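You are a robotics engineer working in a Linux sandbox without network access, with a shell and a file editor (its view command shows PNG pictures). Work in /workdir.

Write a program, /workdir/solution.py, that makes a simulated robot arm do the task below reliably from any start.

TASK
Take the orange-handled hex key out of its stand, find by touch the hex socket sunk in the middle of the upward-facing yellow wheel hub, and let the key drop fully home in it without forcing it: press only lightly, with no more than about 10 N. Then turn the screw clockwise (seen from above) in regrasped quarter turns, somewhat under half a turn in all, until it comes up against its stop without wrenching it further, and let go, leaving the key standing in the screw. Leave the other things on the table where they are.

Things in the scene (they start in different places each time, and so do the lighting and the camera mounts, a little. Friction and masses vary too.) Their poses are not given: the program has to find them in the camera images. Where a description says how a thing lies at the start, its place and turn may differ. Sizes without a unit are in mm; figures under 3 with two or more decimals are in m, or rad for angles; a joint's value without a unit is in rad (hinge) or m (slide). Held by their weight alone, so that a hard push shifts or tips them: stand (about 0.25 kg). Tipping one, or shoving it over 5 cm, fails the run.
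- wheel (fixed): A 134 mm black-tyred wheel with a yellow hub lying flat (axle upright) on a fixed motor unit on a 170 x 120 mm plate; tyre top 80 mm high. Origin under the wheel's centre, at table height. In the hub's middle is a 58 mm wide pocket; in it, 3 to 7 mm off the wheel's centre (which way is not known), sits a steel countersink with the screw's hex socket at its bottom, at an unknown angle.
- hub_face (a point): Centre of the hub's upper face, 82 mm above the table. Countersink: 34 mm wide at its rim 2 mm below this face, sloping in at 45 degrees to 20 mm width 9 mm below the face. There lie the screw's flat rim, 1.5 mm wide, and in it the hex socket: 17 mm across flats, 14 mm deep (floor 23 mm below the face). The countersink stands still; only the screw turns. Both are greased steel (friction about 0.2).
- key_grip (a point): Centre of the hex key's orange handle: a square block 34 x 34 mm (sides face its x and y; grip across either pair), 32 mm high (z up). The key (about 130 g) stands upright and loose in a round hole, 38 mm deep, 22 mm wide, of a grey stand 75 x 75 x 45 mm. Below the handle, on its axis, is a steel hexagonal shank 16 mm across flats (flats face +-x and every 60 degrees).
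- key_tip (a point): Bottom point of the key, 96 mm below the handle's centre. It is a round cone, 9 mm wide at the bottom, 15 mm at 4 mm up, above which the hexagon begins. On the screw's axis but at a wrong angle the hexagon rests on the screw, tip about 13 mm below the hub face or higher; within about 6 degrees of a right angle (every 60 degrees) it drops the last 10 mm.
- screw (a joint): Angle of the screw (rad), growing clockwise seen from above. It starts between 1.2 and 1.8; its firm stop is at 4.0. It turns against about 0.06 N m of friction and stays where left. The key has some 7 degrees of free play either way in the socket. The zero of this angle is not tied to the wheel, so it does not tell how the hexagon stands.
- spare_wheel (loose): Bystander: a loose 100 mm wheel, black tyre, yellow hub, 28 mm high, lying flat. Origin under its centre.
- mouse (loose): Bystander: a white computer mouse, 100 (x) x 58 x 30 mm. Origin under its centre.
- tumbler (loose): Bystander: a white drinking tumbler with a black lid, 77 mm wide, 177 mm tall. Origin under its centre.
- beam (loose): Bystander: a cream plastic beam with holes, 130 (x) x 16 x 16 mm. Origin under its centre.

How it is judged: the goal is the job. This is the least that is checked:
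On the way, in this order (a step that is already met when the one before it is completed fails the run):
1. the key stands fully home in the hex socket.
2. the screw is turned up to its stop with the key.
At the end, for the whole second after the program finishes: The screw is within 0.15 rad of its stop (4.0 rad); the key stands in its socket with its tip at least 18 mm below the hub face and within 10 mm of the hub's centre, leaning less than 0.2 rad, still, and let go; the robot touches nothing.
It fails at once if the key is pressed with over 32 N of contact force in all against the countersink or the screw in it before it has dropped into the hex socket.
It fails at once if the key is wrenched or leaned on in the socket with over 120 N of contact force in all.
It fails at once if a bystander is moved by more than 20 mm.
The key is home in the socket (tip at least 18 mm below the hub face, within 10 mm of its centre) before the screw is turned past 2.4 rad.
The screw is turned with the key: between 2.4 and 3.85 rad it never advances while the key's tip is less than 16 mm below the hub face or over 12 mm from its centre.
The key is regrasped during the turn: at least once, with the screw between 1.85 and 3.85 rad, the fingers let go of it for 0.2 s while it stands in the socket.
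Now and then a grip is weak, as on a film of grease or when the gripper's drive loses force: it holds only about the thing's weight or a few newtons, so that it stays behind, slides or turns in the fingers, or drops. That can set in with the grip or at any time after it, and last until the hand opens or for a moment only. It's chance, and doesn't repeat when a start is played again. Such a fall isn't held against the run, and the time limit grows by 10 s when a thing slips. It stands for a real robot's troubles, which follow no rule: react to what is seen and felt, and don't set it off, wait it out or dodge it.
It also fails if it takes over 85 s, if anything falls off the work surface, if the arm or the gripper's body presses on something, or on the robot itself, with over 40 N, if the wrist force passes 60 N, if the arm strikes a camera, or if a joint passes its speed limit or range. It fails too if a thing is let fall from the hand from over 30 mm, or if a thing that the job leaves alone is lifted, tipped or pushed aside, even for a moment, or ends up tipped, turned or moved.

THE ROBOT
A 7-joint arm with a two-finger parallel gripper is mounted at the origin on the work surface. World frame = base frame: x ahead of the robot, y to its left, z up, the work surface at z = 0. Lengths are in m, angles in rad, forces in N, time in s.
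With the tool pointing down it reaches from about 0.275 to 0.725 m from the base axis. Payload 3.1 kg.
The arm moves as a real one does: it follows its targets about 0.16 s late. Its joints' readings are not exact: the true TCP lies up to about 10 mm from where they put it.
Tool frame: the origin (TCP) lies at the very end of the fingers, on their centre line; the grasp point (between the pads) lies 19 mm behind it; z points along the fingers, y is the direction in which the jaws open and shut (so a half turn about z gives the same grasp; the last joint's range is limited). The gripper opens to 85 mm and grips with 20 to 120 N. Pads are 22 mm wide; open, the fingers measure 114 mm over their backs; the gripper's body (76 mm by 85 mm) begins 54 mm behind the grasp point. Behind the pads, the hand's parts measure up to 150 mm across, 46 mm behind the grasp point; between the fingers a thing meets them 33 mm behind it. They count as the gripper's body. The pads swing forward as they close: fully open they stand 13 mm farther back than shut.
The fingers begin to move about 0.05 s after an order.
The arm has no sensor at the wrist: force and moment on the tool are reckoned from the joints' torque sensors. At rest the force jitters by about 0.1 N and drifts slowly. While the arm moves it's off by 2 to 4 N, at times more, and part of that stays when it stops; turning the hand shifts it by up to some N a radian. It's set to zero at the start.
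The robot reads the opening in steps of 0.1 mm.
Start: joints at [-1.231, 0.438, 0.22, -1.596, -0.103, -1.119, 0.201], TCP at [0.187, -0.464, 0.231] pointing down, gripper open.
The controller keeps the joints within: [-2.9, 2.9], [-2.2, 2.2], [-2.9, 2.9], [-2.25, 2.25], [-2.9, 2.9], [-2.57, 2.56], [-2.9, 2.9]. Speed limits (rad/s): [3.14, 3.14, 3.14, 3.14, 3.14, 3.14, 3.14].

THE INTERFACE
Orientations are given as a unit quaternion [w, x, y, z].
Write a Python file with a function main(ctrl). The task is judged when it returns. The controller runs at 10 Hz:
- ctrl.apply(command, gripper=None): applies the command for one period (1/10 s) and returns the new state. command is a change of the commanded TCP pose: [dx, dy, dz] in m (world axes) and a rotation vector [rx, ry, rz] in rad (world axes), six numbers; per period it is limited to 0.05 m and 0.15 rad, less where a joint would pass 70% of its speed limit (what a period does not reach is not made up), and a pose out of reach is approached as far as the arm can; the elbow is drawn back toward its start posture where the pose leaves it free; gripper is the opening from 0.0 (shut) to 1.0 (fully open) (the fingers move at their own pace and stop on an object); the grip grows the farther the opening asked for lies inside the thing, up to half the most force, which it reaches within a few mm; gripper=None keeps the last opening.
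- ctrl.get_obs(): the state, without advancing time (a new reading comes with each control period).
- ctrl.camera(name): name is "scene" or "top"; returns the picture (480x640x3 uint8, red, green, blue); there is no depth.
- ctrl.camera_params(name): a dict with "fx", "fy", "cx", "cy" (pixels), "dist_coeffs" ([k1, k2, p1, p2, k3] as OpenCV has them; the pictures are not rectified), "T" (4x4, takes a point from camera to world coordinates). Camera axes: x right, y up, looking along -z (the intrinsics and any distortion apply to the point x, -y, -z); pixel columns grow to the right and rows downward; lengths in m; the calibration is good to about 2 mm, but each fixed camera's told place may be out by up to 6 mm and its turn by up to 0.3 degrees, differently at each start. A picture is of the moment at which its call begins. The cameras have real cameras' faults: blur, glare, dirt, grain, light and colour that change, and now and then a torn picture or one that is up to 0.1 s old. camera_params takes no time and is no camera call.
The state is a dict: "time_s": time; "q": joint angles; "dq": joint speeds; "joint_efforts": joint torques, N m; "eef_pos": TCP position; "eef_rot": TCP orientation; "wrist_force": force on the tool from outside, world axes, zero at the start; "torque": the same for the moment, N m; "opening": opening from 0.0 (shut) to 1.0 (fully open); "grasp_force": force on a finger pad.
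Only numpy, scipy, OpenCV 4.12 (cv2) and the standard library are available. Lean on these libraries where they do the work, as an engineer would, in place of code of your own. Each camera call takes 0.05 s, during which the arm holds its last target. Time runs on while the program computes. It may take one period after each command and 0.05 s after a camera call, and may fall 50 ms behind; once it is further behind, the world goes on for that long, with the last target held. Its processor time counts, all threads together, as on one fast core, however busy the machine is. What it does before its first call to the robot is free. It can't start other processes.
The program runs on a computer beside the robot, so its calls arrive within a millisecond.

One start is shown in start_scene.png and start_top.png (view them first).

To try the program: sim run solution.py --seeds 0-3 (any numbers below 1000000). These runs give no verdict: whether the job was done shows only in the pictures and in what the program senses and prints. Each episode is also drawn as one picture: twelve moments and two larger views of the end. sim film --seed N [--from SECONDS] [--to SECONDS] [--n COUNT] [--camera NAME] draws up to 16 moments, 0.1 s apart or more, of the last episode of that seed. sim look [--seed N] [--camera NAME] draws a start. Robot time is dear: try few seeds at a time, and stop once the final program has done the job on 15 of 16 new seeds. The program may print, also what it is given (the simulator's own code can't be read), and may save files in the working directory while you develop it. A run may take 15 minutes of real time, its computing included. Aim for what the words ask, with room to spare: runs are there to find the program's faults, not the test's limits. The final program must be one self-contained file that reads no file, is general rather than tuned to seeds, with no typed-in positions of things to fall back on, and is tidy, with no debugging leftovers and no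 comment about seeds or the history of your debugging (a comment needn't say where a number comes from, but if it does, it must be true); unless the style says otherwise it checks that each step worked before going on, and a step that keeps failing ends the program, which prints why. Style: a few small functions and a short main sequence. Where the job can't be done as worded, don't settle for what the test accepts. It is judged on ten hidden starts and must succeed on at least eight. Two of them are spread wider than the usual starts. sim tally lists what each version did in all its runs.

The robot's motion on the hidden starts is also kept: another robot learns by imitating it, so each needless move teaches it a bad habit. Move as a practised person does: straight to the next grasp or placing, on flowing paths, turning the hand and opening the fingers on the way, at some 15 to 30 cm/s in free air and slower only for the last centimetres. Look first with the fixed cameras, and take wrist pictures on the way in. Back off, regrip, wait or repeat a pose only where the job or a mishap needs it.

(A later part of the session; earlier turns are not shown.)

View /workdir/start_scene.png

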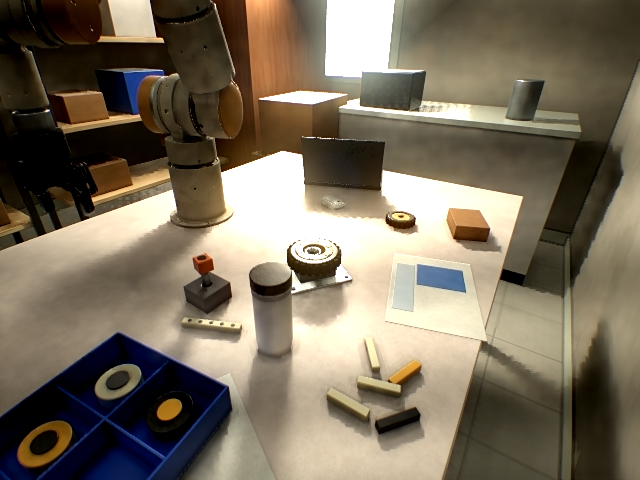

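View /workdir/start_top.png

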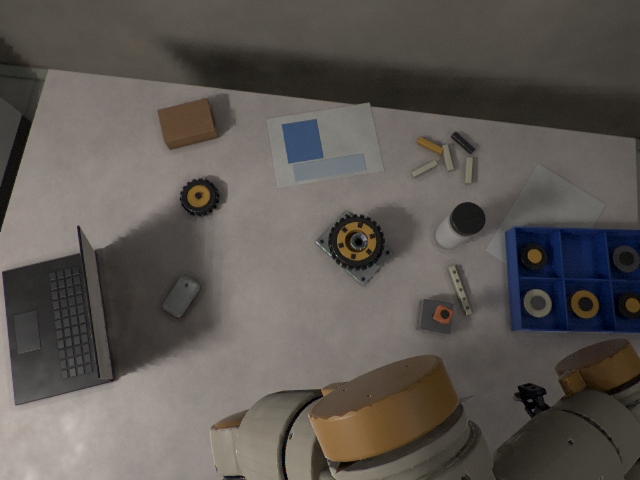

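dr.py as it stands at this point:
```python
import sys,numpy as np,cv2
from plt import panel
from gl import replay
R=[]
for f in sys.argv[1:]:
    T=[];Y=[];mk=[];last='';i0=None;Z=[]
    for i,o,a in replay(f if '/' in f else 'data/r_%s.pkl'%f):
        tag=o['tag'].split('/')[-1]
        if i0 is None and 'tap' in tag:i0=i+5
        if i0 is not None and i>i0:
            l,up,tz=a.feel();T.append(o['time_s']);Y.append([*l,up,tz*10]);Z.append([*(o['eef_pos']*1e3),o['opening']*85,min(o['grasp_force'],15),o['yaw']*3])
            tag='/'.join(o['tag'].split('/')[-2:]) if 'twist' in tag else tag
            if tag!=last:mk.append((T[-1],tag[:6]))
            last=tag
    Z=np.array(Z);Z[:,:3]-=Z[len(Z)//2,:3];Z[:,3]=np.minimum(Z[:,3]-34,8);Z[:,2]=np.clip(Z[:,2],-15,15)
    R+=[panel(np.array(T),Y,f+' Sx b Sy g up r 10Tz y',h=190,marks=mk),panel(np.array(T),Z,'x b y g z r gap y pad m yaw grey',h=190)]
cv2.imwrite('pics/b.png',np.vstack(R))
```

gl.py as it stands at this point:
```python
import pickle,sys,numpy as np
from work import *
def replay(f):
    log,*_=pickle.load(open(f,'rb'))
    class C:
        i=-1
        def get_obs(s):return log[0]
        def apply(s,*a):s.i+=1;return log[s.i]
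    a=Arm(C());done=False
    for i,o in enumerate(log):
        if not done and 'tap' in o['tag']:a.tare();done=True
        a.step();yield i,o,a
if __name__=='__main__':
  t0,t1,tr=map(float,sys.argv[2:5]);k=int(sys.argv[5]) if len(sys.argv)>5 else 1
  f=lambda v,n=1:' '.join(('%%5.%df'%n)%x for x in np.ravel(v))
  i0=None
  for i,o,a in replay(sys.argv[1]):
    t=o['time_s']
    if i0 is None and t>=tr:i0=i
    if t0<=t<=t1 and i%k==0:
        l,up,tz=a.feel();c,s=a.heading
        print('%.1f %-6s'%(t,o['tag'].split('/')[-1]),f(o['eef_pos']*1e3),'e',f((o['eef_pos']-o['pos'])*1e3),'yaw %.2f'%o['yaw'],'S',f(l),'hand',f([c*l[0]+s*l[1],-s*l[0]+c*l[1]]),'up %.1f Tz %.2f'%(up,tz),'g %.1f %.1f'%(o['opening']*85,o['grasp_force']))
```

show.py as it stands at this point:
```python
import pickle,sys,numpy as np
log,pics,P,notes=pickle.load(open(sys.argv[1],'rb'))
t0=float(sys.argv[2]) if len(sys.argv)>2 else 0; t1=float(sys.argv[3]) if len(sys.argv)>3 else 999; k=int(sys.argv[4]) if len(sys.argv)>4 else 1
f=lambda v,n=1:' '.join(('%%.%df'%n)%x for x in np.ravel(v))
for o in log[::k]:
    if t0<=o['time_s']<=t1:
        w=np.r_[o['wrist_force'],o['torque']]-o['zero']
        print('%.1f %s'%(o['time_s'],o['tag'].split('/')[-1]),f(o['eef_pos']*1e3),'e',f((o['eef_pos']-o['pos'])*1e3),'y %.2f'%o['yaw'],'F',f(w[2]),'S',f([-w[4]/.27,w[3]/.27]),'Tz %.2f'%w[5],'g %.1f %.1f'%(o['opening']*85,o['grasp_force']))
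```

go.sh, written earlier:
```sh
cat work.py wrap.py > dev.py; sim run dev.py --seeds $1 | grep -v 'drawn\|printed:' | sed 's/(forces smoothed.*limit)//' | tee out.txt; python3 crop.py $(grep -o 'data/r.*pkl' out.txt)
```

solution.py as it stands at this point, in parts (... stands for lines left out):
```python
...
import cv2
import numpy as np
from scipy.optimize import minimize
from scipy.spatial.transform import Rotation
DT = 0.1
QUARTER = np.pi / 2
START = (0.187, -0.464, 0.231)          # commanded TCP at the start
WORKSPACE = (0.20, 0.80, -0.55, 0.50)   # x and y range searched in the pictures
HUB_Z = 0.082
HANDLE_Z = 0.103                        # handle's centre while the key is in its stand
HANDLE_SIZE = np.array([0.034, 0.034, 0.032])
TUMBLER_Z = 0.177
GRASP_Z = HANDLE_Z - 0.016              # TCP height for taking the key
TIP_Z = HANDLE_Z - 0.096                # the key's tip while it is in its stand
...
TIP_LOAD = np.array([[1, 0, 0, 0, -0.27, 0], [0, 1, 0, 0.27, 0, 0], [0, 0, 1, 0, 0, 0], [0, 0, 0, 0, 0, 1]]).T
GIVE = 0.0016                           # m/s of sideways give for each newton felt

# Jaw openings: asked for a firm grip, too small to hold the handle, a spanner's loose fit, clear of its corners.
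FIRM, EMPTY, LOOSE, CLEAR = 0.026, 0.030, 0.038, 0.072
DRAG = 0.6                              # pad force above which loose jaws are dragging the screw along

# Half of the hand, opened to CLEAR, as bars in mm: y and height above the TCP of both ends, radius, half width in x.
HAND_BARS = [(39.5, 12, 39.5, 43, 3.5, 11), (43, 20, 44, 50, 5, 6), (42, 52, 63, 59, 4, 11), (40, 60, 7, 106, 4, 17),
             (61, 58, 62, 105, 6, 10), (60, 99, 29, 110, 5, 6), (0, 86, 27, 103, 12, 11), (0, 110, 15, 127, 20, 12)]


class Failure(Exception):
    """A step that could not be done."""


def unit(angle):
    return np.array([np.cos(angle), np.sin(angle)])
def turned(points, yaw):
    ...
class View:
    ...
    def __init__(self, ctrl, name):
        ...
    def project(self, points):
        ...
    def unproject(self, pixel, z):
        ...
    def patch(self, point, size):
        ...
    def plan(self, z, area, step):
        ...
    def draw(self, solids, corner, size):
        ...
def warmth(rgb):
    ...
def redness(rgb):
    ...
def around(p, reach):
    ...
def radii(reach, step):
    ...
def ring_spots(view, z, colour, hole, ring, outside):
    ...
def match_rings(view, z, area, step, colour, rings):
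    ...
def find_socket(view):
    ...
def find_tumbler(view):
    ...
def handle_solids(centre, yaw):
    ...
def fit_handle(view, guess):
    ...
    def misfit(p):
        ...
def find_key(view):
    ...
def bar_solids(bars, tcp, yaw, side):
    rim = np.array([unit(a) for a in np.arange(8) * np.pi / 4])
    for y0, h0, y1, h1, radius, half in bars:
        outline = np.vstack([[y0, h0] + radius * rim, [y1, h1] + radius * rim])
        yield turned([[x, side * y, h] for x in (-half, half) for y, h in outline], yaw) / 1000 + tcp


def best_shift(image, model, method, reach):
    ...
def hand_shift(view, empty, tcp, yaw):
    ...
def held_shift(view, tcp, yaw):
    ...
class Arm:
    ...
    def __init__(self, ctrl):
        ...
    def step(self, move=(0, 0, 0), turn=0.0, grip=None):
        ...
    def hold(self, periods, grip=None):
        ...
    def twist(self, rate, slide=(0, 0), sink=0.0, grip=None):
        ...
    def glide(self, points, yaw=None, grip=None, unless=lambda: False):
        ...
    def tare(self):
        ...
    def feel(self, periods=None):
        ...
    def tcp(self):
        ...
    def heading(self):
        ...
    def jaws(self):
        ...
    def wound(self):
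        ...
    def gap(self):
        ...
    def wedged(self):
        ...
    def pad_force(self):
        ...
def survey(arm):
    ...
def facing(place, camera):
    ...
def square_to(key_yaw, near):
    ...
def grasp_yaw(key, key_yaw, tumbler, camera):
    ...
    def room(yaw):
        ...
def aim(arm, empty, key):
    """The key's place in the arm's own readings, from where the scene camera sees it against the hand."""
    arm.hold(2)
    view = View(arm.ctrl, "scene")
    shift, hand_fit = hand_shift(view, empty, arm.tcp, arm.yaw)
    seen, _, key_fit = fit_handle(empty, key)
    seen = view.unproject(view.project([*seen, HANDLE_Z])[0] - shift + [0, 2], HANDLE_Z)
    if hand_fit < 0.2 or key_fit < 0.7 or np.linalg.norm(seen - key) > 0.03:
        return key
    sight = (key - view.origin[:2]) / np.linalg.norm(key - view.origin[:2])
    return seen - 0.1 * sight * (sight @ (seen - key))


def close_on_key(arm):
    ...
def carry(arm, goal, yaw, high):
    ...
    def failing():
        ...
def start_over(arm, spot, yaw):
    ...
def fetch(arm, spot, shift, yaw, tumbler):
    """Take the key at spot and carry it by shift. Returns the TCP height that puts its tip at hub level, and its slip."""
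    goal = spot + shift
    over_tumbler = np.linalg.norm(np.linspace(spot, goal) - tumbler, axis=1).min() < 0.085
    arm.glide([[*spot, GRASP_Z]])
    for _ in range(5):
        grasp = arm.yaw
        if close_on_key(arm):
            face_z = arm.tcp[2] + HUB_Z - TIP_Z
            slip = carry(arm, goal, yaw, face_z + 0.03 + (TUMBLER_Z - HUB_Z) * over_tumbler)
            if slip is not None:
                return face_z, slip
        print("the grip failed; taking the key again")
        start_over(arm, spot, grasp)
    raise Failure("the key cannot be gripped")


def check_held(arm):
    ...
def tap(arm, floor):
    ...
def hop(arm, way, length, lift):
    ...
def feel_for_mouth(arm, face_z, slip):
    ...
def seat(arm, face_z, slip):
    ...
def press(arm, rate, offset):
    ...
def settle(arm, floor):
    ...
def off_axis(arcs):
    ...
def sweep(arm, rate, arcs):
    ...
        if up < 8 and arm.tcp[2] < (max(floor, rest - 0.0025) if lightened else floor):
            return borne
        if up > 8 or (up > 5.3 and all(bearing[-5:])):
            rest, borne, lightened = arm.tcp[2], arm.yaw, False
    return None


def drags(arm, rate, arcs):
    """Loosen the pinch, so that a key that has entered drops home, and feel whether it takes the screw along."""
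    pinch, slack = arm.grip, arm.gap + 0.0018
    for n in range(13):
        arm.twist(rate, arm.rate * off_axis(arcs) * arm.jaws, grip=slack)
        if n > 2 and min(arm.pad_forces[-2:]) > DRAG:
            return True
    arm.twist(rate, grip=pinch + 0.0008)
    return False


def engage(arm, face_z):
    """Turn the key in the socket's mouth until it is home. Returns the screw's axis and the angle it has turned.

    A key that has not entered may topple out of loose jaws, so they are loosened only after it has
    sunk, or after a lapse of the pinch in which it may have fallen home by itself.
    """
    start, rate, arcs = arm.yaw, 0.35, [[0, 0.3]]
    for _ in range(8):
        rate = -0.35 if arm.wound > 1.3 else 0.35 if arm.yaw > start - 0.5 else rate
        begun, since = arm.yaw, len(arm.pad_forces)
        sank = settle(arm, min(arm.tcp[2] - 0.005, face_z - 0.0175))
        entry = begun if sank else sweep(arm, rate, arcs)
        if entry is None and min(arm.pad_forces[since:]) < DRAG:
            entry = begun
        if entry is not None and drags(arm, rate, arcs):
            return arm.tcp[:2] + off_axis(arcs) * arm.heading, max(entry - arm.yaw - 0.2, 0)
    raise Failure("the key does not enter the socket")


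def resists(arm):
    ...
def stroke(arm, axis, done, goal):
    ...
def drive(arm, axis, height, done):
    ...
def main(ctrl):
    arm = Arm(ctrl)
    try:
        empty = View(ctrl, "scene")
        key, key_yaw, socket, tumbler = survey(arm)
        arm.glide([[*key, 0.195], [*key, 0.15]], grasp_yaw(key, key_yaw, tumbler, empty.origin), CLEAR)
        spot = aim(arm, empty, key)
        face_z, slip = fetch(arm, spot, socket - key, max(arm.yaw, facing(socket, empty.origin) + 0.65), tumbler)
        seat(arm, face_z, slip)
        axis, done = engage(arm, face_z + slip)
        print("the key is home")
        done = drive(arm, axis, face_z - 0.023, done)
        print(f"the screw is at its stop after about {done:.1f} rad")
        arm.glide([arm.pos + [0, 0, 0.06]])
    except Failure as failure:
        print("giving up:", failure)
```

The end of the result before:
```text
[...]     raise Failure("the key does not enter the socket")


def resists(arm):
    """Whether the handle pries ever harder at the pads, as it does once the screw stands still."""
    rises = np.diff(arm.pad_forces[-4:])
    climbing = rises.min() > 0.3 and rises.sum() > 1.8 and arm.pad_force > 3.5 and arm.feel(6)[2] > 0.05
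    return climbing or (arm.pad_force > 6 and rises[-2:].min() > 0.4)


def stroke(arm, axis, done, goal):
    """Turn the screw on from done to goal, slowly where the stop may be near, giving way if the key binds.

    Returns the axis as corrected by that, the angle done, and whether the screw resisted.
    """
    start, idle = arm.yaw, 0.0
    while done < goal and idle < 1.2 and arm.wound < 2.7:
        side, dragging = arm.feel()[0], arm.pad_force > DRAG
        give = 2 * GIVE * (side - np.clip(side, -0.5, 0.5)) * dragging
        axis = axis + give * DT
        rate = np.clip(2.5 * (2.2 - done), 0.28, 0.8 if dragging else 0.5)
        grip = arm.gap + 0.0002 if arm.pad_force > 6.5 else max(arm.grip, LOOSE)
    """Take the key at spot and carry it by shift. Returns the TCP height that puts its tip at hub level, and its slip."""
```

```bash
cd /workdir && python3 - <<'E'
s=open('work.py').read()
def rep(a,b):
    global s
    assert a in s,a
    s=s.replace(a,b)
rep("Returns the TCP height that puts its tip at hub level, and its slip.","Returns the TCP height with its tip at hub level, and its slip.")
rep("def drags(arm, rate, arcs):","def drags(arm, rate, arcs, periods):")
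rep("for n in range(13):\n        arm.twist(rate, arm.rate","for n in range(periods):\n        arm.twist(rate, arm.rate")
rep('''        if entry is None and min(arm.pad_forces[since:]) < DRAG:
            entry = begun
''','''        lapsed = entry is None and min(arm.pad_forces[since:]) < DRAG
        entry = begun if lapsed else entry
''')
rep("drags(arm, rate, arcs):\n            return","drags(arm, rate, arcs, 5 if lapsed else 13):\n            return")
rep("- shift + [0, 2], HANDLE_Z)","- shift + [0, FIT_BIAS], HANDLE_Z)")
rep("for y0, h0, y1, h1","for y0, h0, y1, h1")
rep('''(0, 110, 15, 127, 20, 12)]
''','''(0, 110, 15, 127, 20, 12)]
FIT_BIAS = 2                            # pixel rows by which the handle is fitted too high against the hand
''')
rep('''        face_z, slip = fetch(arm, spot, socket - key, max(arm.yaw, facing(socket, empty.origin) + 0.65), tumbler)
''','''        wound_back = max(arm.yaw, facing(socket, empty.origin) + 0.65)
        face_z, slip = fetch(arm, spot, socket - key, wound_back, tumbler)
''')
open('work.py','w').write(s)
E
grep -v '#D$' work.py > solution.py; awk 'length>120' solution.py; sed -n '/^def stroke/,$p' solution.py; sim run solution.py --seeds 100-107 | sed 's/(forces smoothed.*limit)//'
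```

```text
def stroke(arm, axis, done, goal):
    """Turn the screw on from done to goal, slowly where the stop may be near, giving way if the key binds.

    Returns the axis as corrected by that, the angle done, and whether the screw resisted.
    """
    start, idle = arm.yaw, 0.0
    while done < goal and idle < 1.2 and arm.wound < 2.7:
        side, dragging = arm.feel()[0], arm.pad_force > DRAG
        give = 2 * GIVE * (side - np.clip(side, -0.5, 0.5)) * dragging
        axis = axis + give * DT
        rate = np.clip(2.5 * (2.2 - done), 0.28, 0.8 if dragging else 0.5)
        grip = arm.gap + 0.0002 if arm.pad_force > 6.5 else max(arm.grip, LOOSE)
        arm.twist(rate, give + 0.7 * (axis - arm.tcp[:2]), grip=grip)
        done, idle = done + arm.rate * DT * dragging, idle + arm.rate * DT * (not dragging)
        if start - arm.yaw > 0.1 and resists(arm):
            return axis, done, True
    return axis, done, False


def drive(arm, axis, height, done):
    """Turn the screw up to its stop in quarter turns, letting go and swinging back between them.

    Resistance counts as the stop once the screw has turned far enough, or when a second try meets it again.
    """
    resisted, goal = False, min(done + QUARTER, 1.85)
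    for _ in range(5):
        again, begun = resisted, done
        axis, done, resisted = stroke(arm, axis, done, goal)
        skew = np.clip((arm.gap - 0.032) / 0.026, 0, 0.4)
        arm.hold(2, CLEAR)
        if resisted and (done > 2.1 or (again and done < begun + 0.4)):
            return done
        arm.glide([[*axis, height]], arm.yaw + skew + QUARTER * (arm.wound > -0.8 and not resisted))
        arm.hold(3, LOOSE)
        goal = done + QUARTER
    raise Failure("the screw did not come up against its stop")


def main(ctrl):
    arm = Arm(ctrl)
    try:
        empty = View(ctrl, "scene")
        key, key_yaw, socket, tumbler = survey(arm)
        arm.glide([[*key, 0.195], [*key, 0.15]], grasp_yaw(key, key_yaw, tumbler, empty.origin), CLEAR)
        spot = aim(arm, empty, key)
        wound_back = max(arm.yaw, facing(socket, empty.origin) + 0.65)
        face_z, slip = fetch(arm, spot, socket - key, wound_back, tumbler)
        seat(arm, face_z, slip)
        axis, done = engage(arm, face_z + slip)
        print("the key is home")
        done = drive(arm, axis, face_z - 0.023, done)
        print(f"the screw is at its stop after about {done:.1f} rad")
        arm.glide([arm.pos + [0, 0, 0.06]])
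    except Failure as failure:
        print("giving up:", failure)
seed 100: ran (37.72 s, 0.17 s of it while the program computed)
  peaks : {'wrist_N': 12.44, 'joint_speed': 0.39}
  printed:
    the key is home
    the screw is at its stop after about 2.9 rad
seed 101: ran (24.75 s, 0.1 s of it while the program computed)
  peaks : {'wrist_N': 7.67, 'joint_speed': 0.24}
  printed:
    giving up: the key fell from the fingers
seed 102: ran (25.45 s, 0.1 s of it while the program computed)
  peaks : {'wrist_N': 6.49, 'joint_speed': 0.36}
  printed:
    the key is home
    the screw is at its stop after about 2.4 rad
seed 103: ran (24.42 s, 0.17 s of it while the program computed)
  peaks : {'wrist_N': 6.66, 'joint_speed': 0.37}
  printed:
    the key is home
    the screw is at its stop after about 2.7 rad
seed 104: ran (22.66 s, 0.11 s of it while the program computed)
  peaks : {'wrist_N': 10.23, 'joint_speed': 0.28}
  printed:
    giving up: the key fell from the fingers
seed 105: ran (29.46 s, 0.11 s of it while the program computed)
  peaks : {'wrist_N': 9.9, 'joint_speed': 0.37}
  printed:
    the key is home
    the screw is at its stop after about 3.0 rad
seed 106: ran (26.96 s, 0.11 s of it while the program computed)
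  peaks : {'wrist_N': 7.14, 'joint_speed': 0.37}
  printed:
    the key is home
    the screw is at its stop after about 2.9 rad
seed 107: ran (25.37 s, 0.12 s of it while the program computed)
  peaks : {'wrist_N': 6.02, 'joint_speed': 0.38}
  printed:
    the key is home
    the screw is at its stop after about 3.0 rad
seed 100 drawn, picture: /workdir/pics/film_59_100.png
seed 101 drawn, picture: /workdir/pics/film_59_101.png
seed 102 drawn, picture: /workdir/pics/film_59_102.png
seed 103 drawn, picture: /workdir/pics/film_59_103.png
seed 104 drawn, picture: /workdir/pics/film_59_104.png
seed 105 drawn, picture: /workdir/pics/film_59_105.png
seed 106 drawn, picture: /workdir/pics/film_59_106.png
seed 107 drawn, picture: /workdir/pics/film_59_107.png
8 run
```

```bash
cd /workdir && sh go.sh 101,104; python3 dr.py $(grep -o 'data/r.*pkl' out.txt)
```

View /workdir/pics/b.png

```text
seed 101: ran (54.52 s, 0.12 s of it while the program computed)
  peaks : {'wrist_N': 17.96, 'joint_speed': 0.63}
    aim [-1.25  1.5 ] 0.75 0.84 [0.6 7.9] along y 7.9
    grip 33.6 60
    held [-0.25  0.75] [ 0. -1.] 0.85 0.75
    tap t 9.1 depth 4.6 side [ 0.4 -2.6] up 4.9 at [527.2  96.3]
    wall None
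    tap t 12.4 depth 11.8 side [ 2.  -1.7] up 3.0 at [528.5  89.1]
    settled t 16.4 False depth 14.5
    sweep t 19.7 entry None swept 1.12 offset 5.4 minpad 60.4
    settled t 23.7 False depth 15.2
    sweep t 26.9 entry None swept 3.64 offset 6.7 minpad 60.2
    settled t 29.9 True depth 21.5
    sweep t 29.9 entry 1.05 swept 4.69 offset 6.7 minpad 59.9
    the key is home
    stroke t 30.3 done 0.87 False gap 35.1 moved [0. 0.] 
    stroke t 35.0 done 0.87 False gap 38.0 moved [0. 0.] 0.0 0.0 0.0 0.0 0.0 0.0 0.0 0.0 0.0 0.0 0.0 0.0 0.0 0.0 0.0 0.0 0.0 0.0 0.0 0.0 0.1 0.1 0.1
    stroke t 40.4 done 0.99 False gap 38.0 moved [ 2.  -0.7] 1.4 1.1 0.7 0.4 0.1 0.0 0.0 0.0 0.0 0.1 0.1 0.1 0.2 0.2 0.2 0.3 0.3 0.3 0.3 0.2 0.2 0.2 0.2 0.2 0.2 0.2 0.2 0.2
    stroke t 45.5 done 0.99 False gap 38.0 moved [0. 0.] 0.0 0.0 0.0 0.0 0.0 0.0 0.0 0.0 0.0 0.0 0.0 0.0 0.0 0.0 0.0 0.0 0.0 0.0 0.0 0.0 0.0 0.0 0.0 0.0 0.0 0.0
    stroke t 50.7 done 0.99 False gap 38.0 moved [0. 0.] 0.0 0.0 0.0 0.0 0.0 0.0 0.0 0.0 0.0 0.0 0.0 0.0 0.0 0.0 0.0 0.0 0.0 0.0 0.0 0.0 0.0 0.0 0.0 0.0 0.0 0.0
    giving up: the screw did not come up against its stop
    data/r_2615218.pkl
seed 104: ran (35.84 s, 0.09 s of it while the program computed)
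  peaks : {'wrist_N': 10.83, 'joint_speed': 0.28}
    aim [0.75 2.  ] 0.84 0.90 [ 7.3 -4.2] along y -8.2
    grip 33.8 60
    held [-0.25 -0.5 ] [-1.75  1.25] 0.87 0.91
    tap t 12.7 depth 10.7 side [0.3 2.2] up 9.2 at [520.5  41. ]
    wall None
    tap t 14.7 depth 13.0 side [0.4 0.4] up 0.8 at [522.1  44.4]
    settled t 17.4 True depth 20.0
    sweep t 17.4 entry 0.0 swept 0.00 offset 0.0 minpad 0.8
    settled t 22.8 False depth 23.4
    sweep t 26.0 entry None swept 2.98 offset -0.6 minpad 1.1
    settled t 28.1 False depth 25.2
    sweep t 31.8 entry -0.39 swept 2.59 offset -0.1 minpad 0.0
    giving up: the key fell from the fingers
    data/r_2801172.pkl
2 run
```

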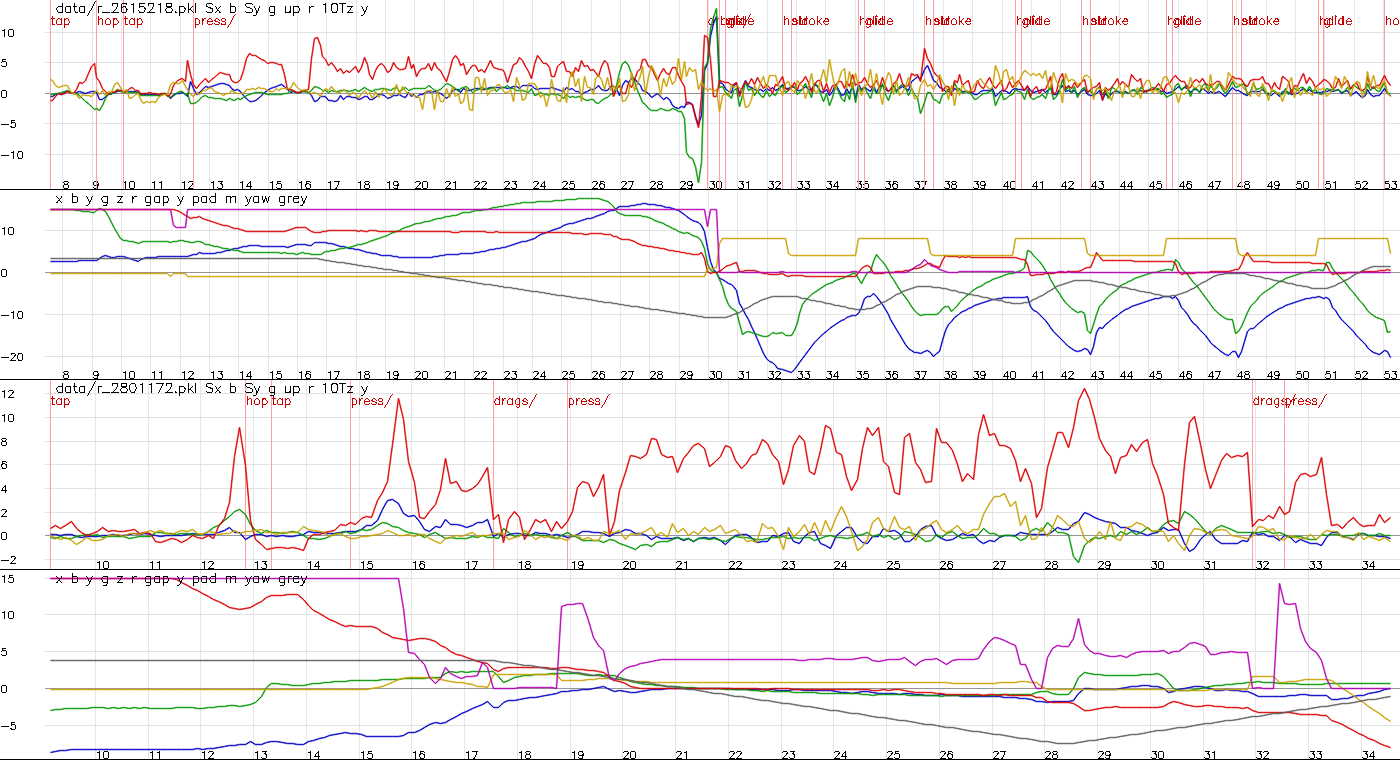

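```bash
cd /workdir && python3 gl.py data/r_2801172.pkl 14.6 21 0 1 | cut -c1-33,52-62,80-150;  python3 gl.py data/r_2801172.pkl 26.5 34 0 2 | cut -c1-33,52-62,80-150; python3 show.py data/r_2615218.pkl 11.2 12.8 | awk '{print $1,$5,$(NF-1),$NF}' | tr '\n' ';'; sim film --seed 104 --from 27 --to 35 --n 4
```

```text
14.6 tap    522.0  44.3 150.6 e  aw 1.28 S   0.3  -0.2 up 0.9 Tz 0.02 g 33.8 59.1
14.7 tap    522.1  44.4 150.4 e  aw 1.28 S   0.5  -0.2 up 0.8 Tz -0.00 g 33.8 59.2
14.8 twist  522.0  44.4 150.4 e  aw 1.28 S   0.3  -0.3 up 1.1 Tz -0.02 g 33.8 59.3
14.9 twist  522.0  44.4 150.4 e  aw 1.28 S   0.4  -0.2 up 0.9 Tz -0.02 g 33.8 58.4
15.0 twist  521.8  44.4 150.3 e  aw 1.28 S   0.7  -0.4 up 1.5 Tz -0.01 g 34.0 57.6
15.1 twist  521.6  44.4 150.3 e  aw 1.28 S   0.7  -0.7 up 1.7 Tz -0.00 g 34.0 54.4
15.2 twist  521.6  44.4 150.3 e  aw 1.28 S   0.7  -0.7 up 1.6 Tz -0.00 g 34.1 51.3
15.3 twist  521.6  44.4 150.0 e  aw 1.28 S   1.2  -1.0 up 3.0 Tz 0.01 g 34.2 47.1
15.4 twist  521.6  44.5 149.5 e  aw 1.28 S   1.7  -1.8 up 3.6 Tz 0.02 g 34.4 41.4
15.5 twist  521.5  44.6 149.2 e  aw 1.28 S   1.9  -2.6 up 4.6 Tz 0.04 g 34.6 33.5
15.6 twist  521.5  44.6 148.9 e  aw 1.28 S   1.7  -2.7 up 7.7 Tz 0.03 g 34.9 25.5
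15.7 twist  521.5  44.6 148.7 e  aw 1.28 S   1.4  -2.4 up 11.6 Tz -0.00 g 35.2 18.2
15.8 twist  521.7  44.7 148.6 e  aw 1.28 S   1.0  -1.7 up 9.8 Tz 0.01 g 35.4 10.8
15.9 twist  522.1  44.8 148.4 e  aw 1.28 S   0.7  -1.5 up 6.3 Tz 0.01 g 35.5 4.9
16.0 twist  522.1  44.7 148.5 e  aw 1.28 S   0.7  -1.6 up 4.5 Tz -0.01 g 35.5 4.8
16.1 twist  522.4  44.7 148.7 e  aw 1.28 S   0.5  -1.1 up 1.6 Tz 0.01 g 35.5 4.0
16.2 twist  522.7  44.7 148.7 e  aw 1.28 S   0.0  -0.6 up 1.5 Tz 0.01 g 35.5 3.2
16.3 twist  523.2  44.8 148.6 e  aw 1.28 S   0.2  -0.3 up 2.1 Tz -0.02 g 35.5 1.5
16.4 twist  523.5  44.9 148.3 e  aw 1.28 S   0.5  -0.7 up 2.7 Tz -0.05 g 35.4 0.8
16.5 twist  523.4  44.9 147.7 e  aw 1.28 S   0.2  -0.7 up 3.9 Tz -0.07 g 35.2 1.4
16.6 twist  523.5  45.3 147.5 e  aw 1.28 S   0.2  -1.4 up 6.5 Tz -0.03 g 35.1 2.8
16.7 twist  523.9  45.6 146.9 e  aw 1.28 S   0.2  -0.9 up 4.4 Tz -0.01 g 35.0 2.0
16.8 twist  524.2  45.6 146.6 e  aw 1.28 S   0.1  -1.0 up 4.6 Tz 0.00 g 34.9 1.7
16.9 twist  524.6  45.6 146.3 e  aw 1.28 S   0.0  -0.9 up 3.9 Tz -0.01 g 34.8 1.4
17.0 twist  525.0  45.6 146.1 e  aw 1.28 S   0.0  -0.8 up 3.8 Tz 0.01 g 34.7 1.6
17.1 twist  525.3  45.6 145.9 e  aw 1.28 S   0.2  -0.9 up 4.0 Tz 0.03 g 34.6 1.6
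17.2 twist  525.6  45.6 145.6 e  aw 1.28 S   0.2  -1.1 up 4.4 Tz -0.00 g 34.4 1.9
17.3 twist  525.9  45.6 145.4 e  aw 1.28 S   0.3  -1.1 up 5.0 Tz 0.00 g 34.3 3.6
17.4 twist  526.3  45.6 145.3 e  aw 1.28 S   0.3  -1.4 up 5.8 Tz 0.00 g 34.2 2.8
17.5 twist  525.5  45.7 144.5 e  aw 1.27 S  -0.1   0.0 up 1.4 Tz 0.02 g 35.9 0.0
17.6 twist  525.5  45.0 144.2 e  aw 1.24 S  -0.1  -0.3 up 1.8 Tz 0.02 g 35.9 0.0
17.7 twist  526.2  44.2 144.6 e  aw 1.21 S   0.5   0.3 up -0.5 Tz 0.02 g 35.9 0.0
17.8 twist  526.4  44.4 144.8 e  aw 1.17 S   0.3   0.0 up 1.4 Tz -0.03 g 35.9 0.1
17.9 twist  526.5  44.9 144.8 e  aw 1.14 S   0.1  -0.2 up 2.0 Tz -0.02 g 35.9 0.1
18.0 twist  526.6  45.0 144.7 e  aw 1.10 S   0.1  -0.2 up 1.5 Tz -0.01 g 35.9 0.1
18.1 twist  526.7  45.1 144.7 e  aw 1.07 S   0.2   0.0 up -0.3 Tz 0.05 g 35.9 0.1
18.2 twist  526.8  45.1 144.7 e  aw 1.03 S   0.0  -0.0 up 0.5 Tz 0.01 g 35.9 0.1
18.3 twist  526.9  45.2 144.7 e  aw 1.00 S   0.2  -0.2 up 1.3 Tz -0.03 g 35.9 0.1
18.4 twist  527.0  45.2 144.7 e  aw 0.96 S   0.2  -0.1 up 1.1 Tz -0.00 g 35.9 0.1
18.5 twist  527.2  45.3 144.7 e  aw 0.93 S   0.1  -0.1 up 1.4 Tz -0.02 g 35.9 0.1
18.6 twist  527.3  45.3 144.7 e  aw 0.89 S  -0.1  -0.1 up 0.3 Tz 0.01 g 35.9 0.1
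18.7 twist  527.4  45.4 144.7 e  aw 0.86 S  -0.1  -0.2 up 1.2 Tz -0.02 g 35.9 0.1
18.8 twist  527.6  45.4 144.7 e  aw 0.82 S   0.0   0.0 up 0.7 Tz -0.02 g 35.1 11.2
18.9 twist  527.7  45.4 144.7 e  aw 0.79 S   0.1   0.3 up 1.3 Tz -0.04 g 35.1 11.3
19.0 twist  527.8  45.4 144.6 e  aw 0.75 S  -0.0   0.1 up 2.0 Tz 0.00 g 35.1 11.4
19.1 twist  527.9  45.3 144.6 e  aw 0.72 S  -0.0  -0.1 up 4.1 Tz 0.00 g 35.1 11.5
19.2 twist  527.9  45.2 144.5 e  aw 0.68 S  -0.0  -0.6 up 4.6 Tz -0.03 g 35.1 11.6
19.3 twist  528.0  45.2 144.4 e  aw 0.65 S   0.1  -0.5 up 4.4 Tz -0.02 g 35.2 9.2
19.4 twist  528.1  45.2 144.3 e  aw 0.61 S   0.0  -0.5 up 3.3 Tz -0.04 g 35.3 6.9
19.5 twist  528.2  45.2 144.3 e  aw 0.58 S  -0.0  -0.5 up 4.1 Tz -0.04 g 35.4 5.8
19.6 twist  528.3  45.1 144.1 e  aw 0.54 S  -0.1  -0.6 up 5.2 Tz 0.04 g 35.4 5.2
19.7 twist  527.9  45.2 143.6 e  aw 0.51 S  -0.2  -0.3 up -0.0 Tz 0.02 g 35.4 1.3
19.8 twist  527.6  45.2 143.0 e  aw 0.47 S  -0.0  -0.4 up 1.2 Tz 0.03 g 35.3 1.1
19.9 twist  527.8  44.9 142.9 e  aw 0.44 S  -0.1  -0.7 up 3.8 Tz 0.05 g 35.2 2.1
20.0 twist  527.7  44.5 142.6 e  aw 0.40 S   0.1  -0.9 up 5.4 Tz -0.03 g 35.1 2.7
20.1 twist  527.5  44.3 142.2 e  aw 0.37 S   0.0  -1.1 up 6.8 Tz 0.02 g 35.1 3.0
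20.2 twist  527.5  44.2 142.0 e  aw 0.33 S  -0.2  -1.2 up 6.7 Tz 0.01 g 35.0 3.2
20.3 twist  527.7  44.1 141.9 e  aw 0.30 S  -0.1  -0.8 up 6.6 Tz 0.02 g 35.0 3.4
20.4 twist  527.8  43.9 141.9 e  aw 0.26 S  -0.2  -0.7 up 6.9 Tz 0.04 g 35.0 3.6
20.5 twist  527.9  43.8 141.9 e  aw 0.23 S  -0.6  -0.8 up 8.2 Tz 0.07 g 34.9 3.7
20.6 twist  528.0  43.8 141.9 e  aw 0.19 S  -0.2  -0.5 up 8.1 Tz 0.00 g 34.9 3.8
20.7 twist  528.0  43.7 141.9 e  aw 0.16 S  -0.3  -0.4 up 6.9 Tz 0.03 g 34.9 3.9
20.8 twist  528.0  43.6 141.9 e  aw 0.12 S  -0.3  -0.5 up 6.6 Tz -0.01 g 34.9 4.0
20.9 twist  528.0  43.6 141.9 e  aw 0.09 S  -0.3  -0.3 up 6.7 Tz 0.11 g 34.9 4.0
26.6 twist  527.0  42.4 141.1 e  aw -1.91 S   0.1   0.2 up 4.8 Tz 0.05 g 34.7 4.0
26.8 twist  527.0  42.4 141.0 e  aw -1.98 S  -0.3  -0.8 up 10.3 Tz 0.18 g 34.7 5.3
27.0 twist  527.0  42.4 141.0 e  aw -2.05 S  -0.0  -0.5 up 8.6 Tz 0.33 g 34.7 7.0
27.2 twist  526.9  42.5 141.0 e  aw -2.12 S  -0.1  -0.0 up 7.6 Tz 0.35 g 34.8 6.6
27.4 twist  526.8  42.5 141.0 e  aw -2.19 S   0.0   0.1 up 6.4 Tz 0.29 g 34.9 5.9
27.6 twist  526.7  42.6 141.0 e  aw -2.26 S   0.1   0.3 up 5.7 Tz 0.17 g 35.0 3.3
27.8 twist  526.3  42.9 140.6 e  aw -2.33 S  -0.5  -0.3 up 1.5 Tz -0.02 g 34.8 0.0
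28.0 twist  526.2  43.0 140.2 e  aw -2.40 S  -0.9  -0.7 up 5.8 Tz -0.01 g 33.8 4.3
28.2 twist  526.3  42.6 140.0 e  aw -2.46 S  -0.7   0.3 up 8.7 Tz 0.17 g 33.8 5.8
28.4 twist  526.2  42.6 140.0 e  aw -2.47 S  -0.5   0.3 up 7.5 Tz 0.08 g 33.8 5.8
28.6 twist  527.4  44.8 139.5 e  aw -2.43 S   0.4   2.5 up 11.4 Tz 0.12 g 33.8 9.5
28.8 twist  528.0  45.4 138.9 e  aw -2.36 S  -1.1   1.5 up 11.6 Tz -0.05 g 34.0 5.1
29.0 twist  528.0  45.2 139.2 e  aw -2.29 S  -0.8   1.2 up 8.2 Tz 0.04 g 34.0 4.7
29.2 twist  528.0  45.1 139.4 e  aw -2.22 S  -0.8   0.8 up 6.7 Tz 0.12 g 34.0 4.4
29.4 twist  528.1  45.1 139.4 e  aw -2.15 S  -0.7   0.4 up 6.6 Tz -0.04 g 33.8 4.4
29.6 twist  528.4  45.1 139.3 e  aw -2.08 S  -0.5   0.1 up 7.7 Tz 0.08 g 33.8 4.6
29.8 twist  528.4  45.2 139.3 e  aw -2.01 S  -0.5  -0.0 up 7.9 Tz 0.10 g 33.8 5.0
30.0 twist  528.4  45.3 139.3 e  aw -1.94 S  -0.4   0.0 up 6.1 Tz 0.04 g 33.8 5.0
30.2 twist  528.0  45.0 139.5 e  aw -1.87 S  -1.1   0.3 up 3.5 Tz 0.04 g 33.8 5.2
30.4 twist  527.6  43.4 140.2 e  aw -1.80 S  -1.4   0.2 up 0.7 Tz 0.01 g 33.7 5.1
30.6 twist  528.0  43.0 139.8 e  aw -1.73 S  -1.8  -1.1 up 6.0 Tz -0.13 g 33.7 5.5
30.8 twist  528.4  43.2 139.5 e  aw -1.66 S  -1.3  -1.2 up 10.1 Tz 0.06 g 33.7 6.3
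31.0 twist  528.2  43.5 139.6 e  aw -1.59 S  -0.4   0.1 up 5.6 Tz 0.03 g 33.7 5.7
31.2 twist  527.8  43.7 139.5 e  aw -1.52 S  -0.6  -0.3 up 5.1 Tz 0.05 g 33.8 4.7
31.4 twist  527.9  43.9 139.3 e  aw -1.45 S  -0.8  -0.6 up 6.9 Tz 0.04 g 33.8 4.9
31.6 twist  527.8  44.0 139.3 e  aw -1.38 S  -0.4  -0.6 up 6.8 Tz -0.01 g 33.8 5.0
31.8 twist  527.7  44.1 139.3 e  aw -1.31 S  -0.4  -0.4 up 7.1 Tz -0.02 g 33.8 4.9
32.0 twist  527.0  44.3 138.6 e  aw -1.24 S  -0.3   0.2 up 1.3 Tz 0.08 g 35.6 0.1
32.2 twist  527.0  44.2 138.6 e  aw -1.17 S  -0.4   0.1 up 1.8 Tz 0.05 g 35.6 0.1
32.4 twist  527.0  44.1 138.7 e  aw -1.10 S  -0.4  -0.2 up 2.5 Tz -0.03 g 34.9 14.3
32.6 twist  527.1  44.1 138.6 e  aw -1.03 S   0.1  -0.1 up 2.0 Tz 0.00 g 35.0 11.5
32.8 twist  527.2  44.0 138.4 e  aw -0.96 S  -0.1  -0.3 up 5.2 Tz -0.02 g 35.1 8.1
33.0 twist  527.2  43.9 138.4 e  aw -0.89 S  -0.1  -0.7 up 5.0 Tz 0.01 g 35.2 5.4
33.2 twist  527.1  43.9 138.3 e  aw -0.82 S  -0.6  -0.5 up 6.6 Tz 0.01 g 35.2 3.8
33.4 twist  526.6  44.0 137.6 e  aw -0.75 S   0.1   0.2 up 0.9 Tz 0.04 g 35.1 0.0
33.6 twist  526.6  44.0 137.0 e  aw -0.68 S  -0.0  -0.0 up 0.6 Tz -0.02 g 34.1 0.0
33.8 twist  527.0  44.0 136.3 e  aw -0.61 S  -0.2  -0.2 up 1.5 Tz -0.04 g 33.1 0.0
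11.3 154.7 33.6 59.4;11.4 154.3 33.6 59.4;11.5 153.9 33.6 59.4;11.6 153.5 33.6 59.4;11.7 153.2 33.1 62.3;11.8 152.8 33.7 11.3;11.9 152.4 33.7 10.8;12.0 152.0 33.7 10.7;12.1 151.6 33.7 10.8;12.2 151.1 33.7 10.8;12.3 150.9 33.1 62.5;12.4 150.5 33.1 62.4;12.5 150.6 33.1 61.3;12.6 150.8 33.1 60.5;12.7 150.9 33.1 60.5;12.8 150.5 33.1 60.5;picture: /workdir/pics/part_1_104.png
```

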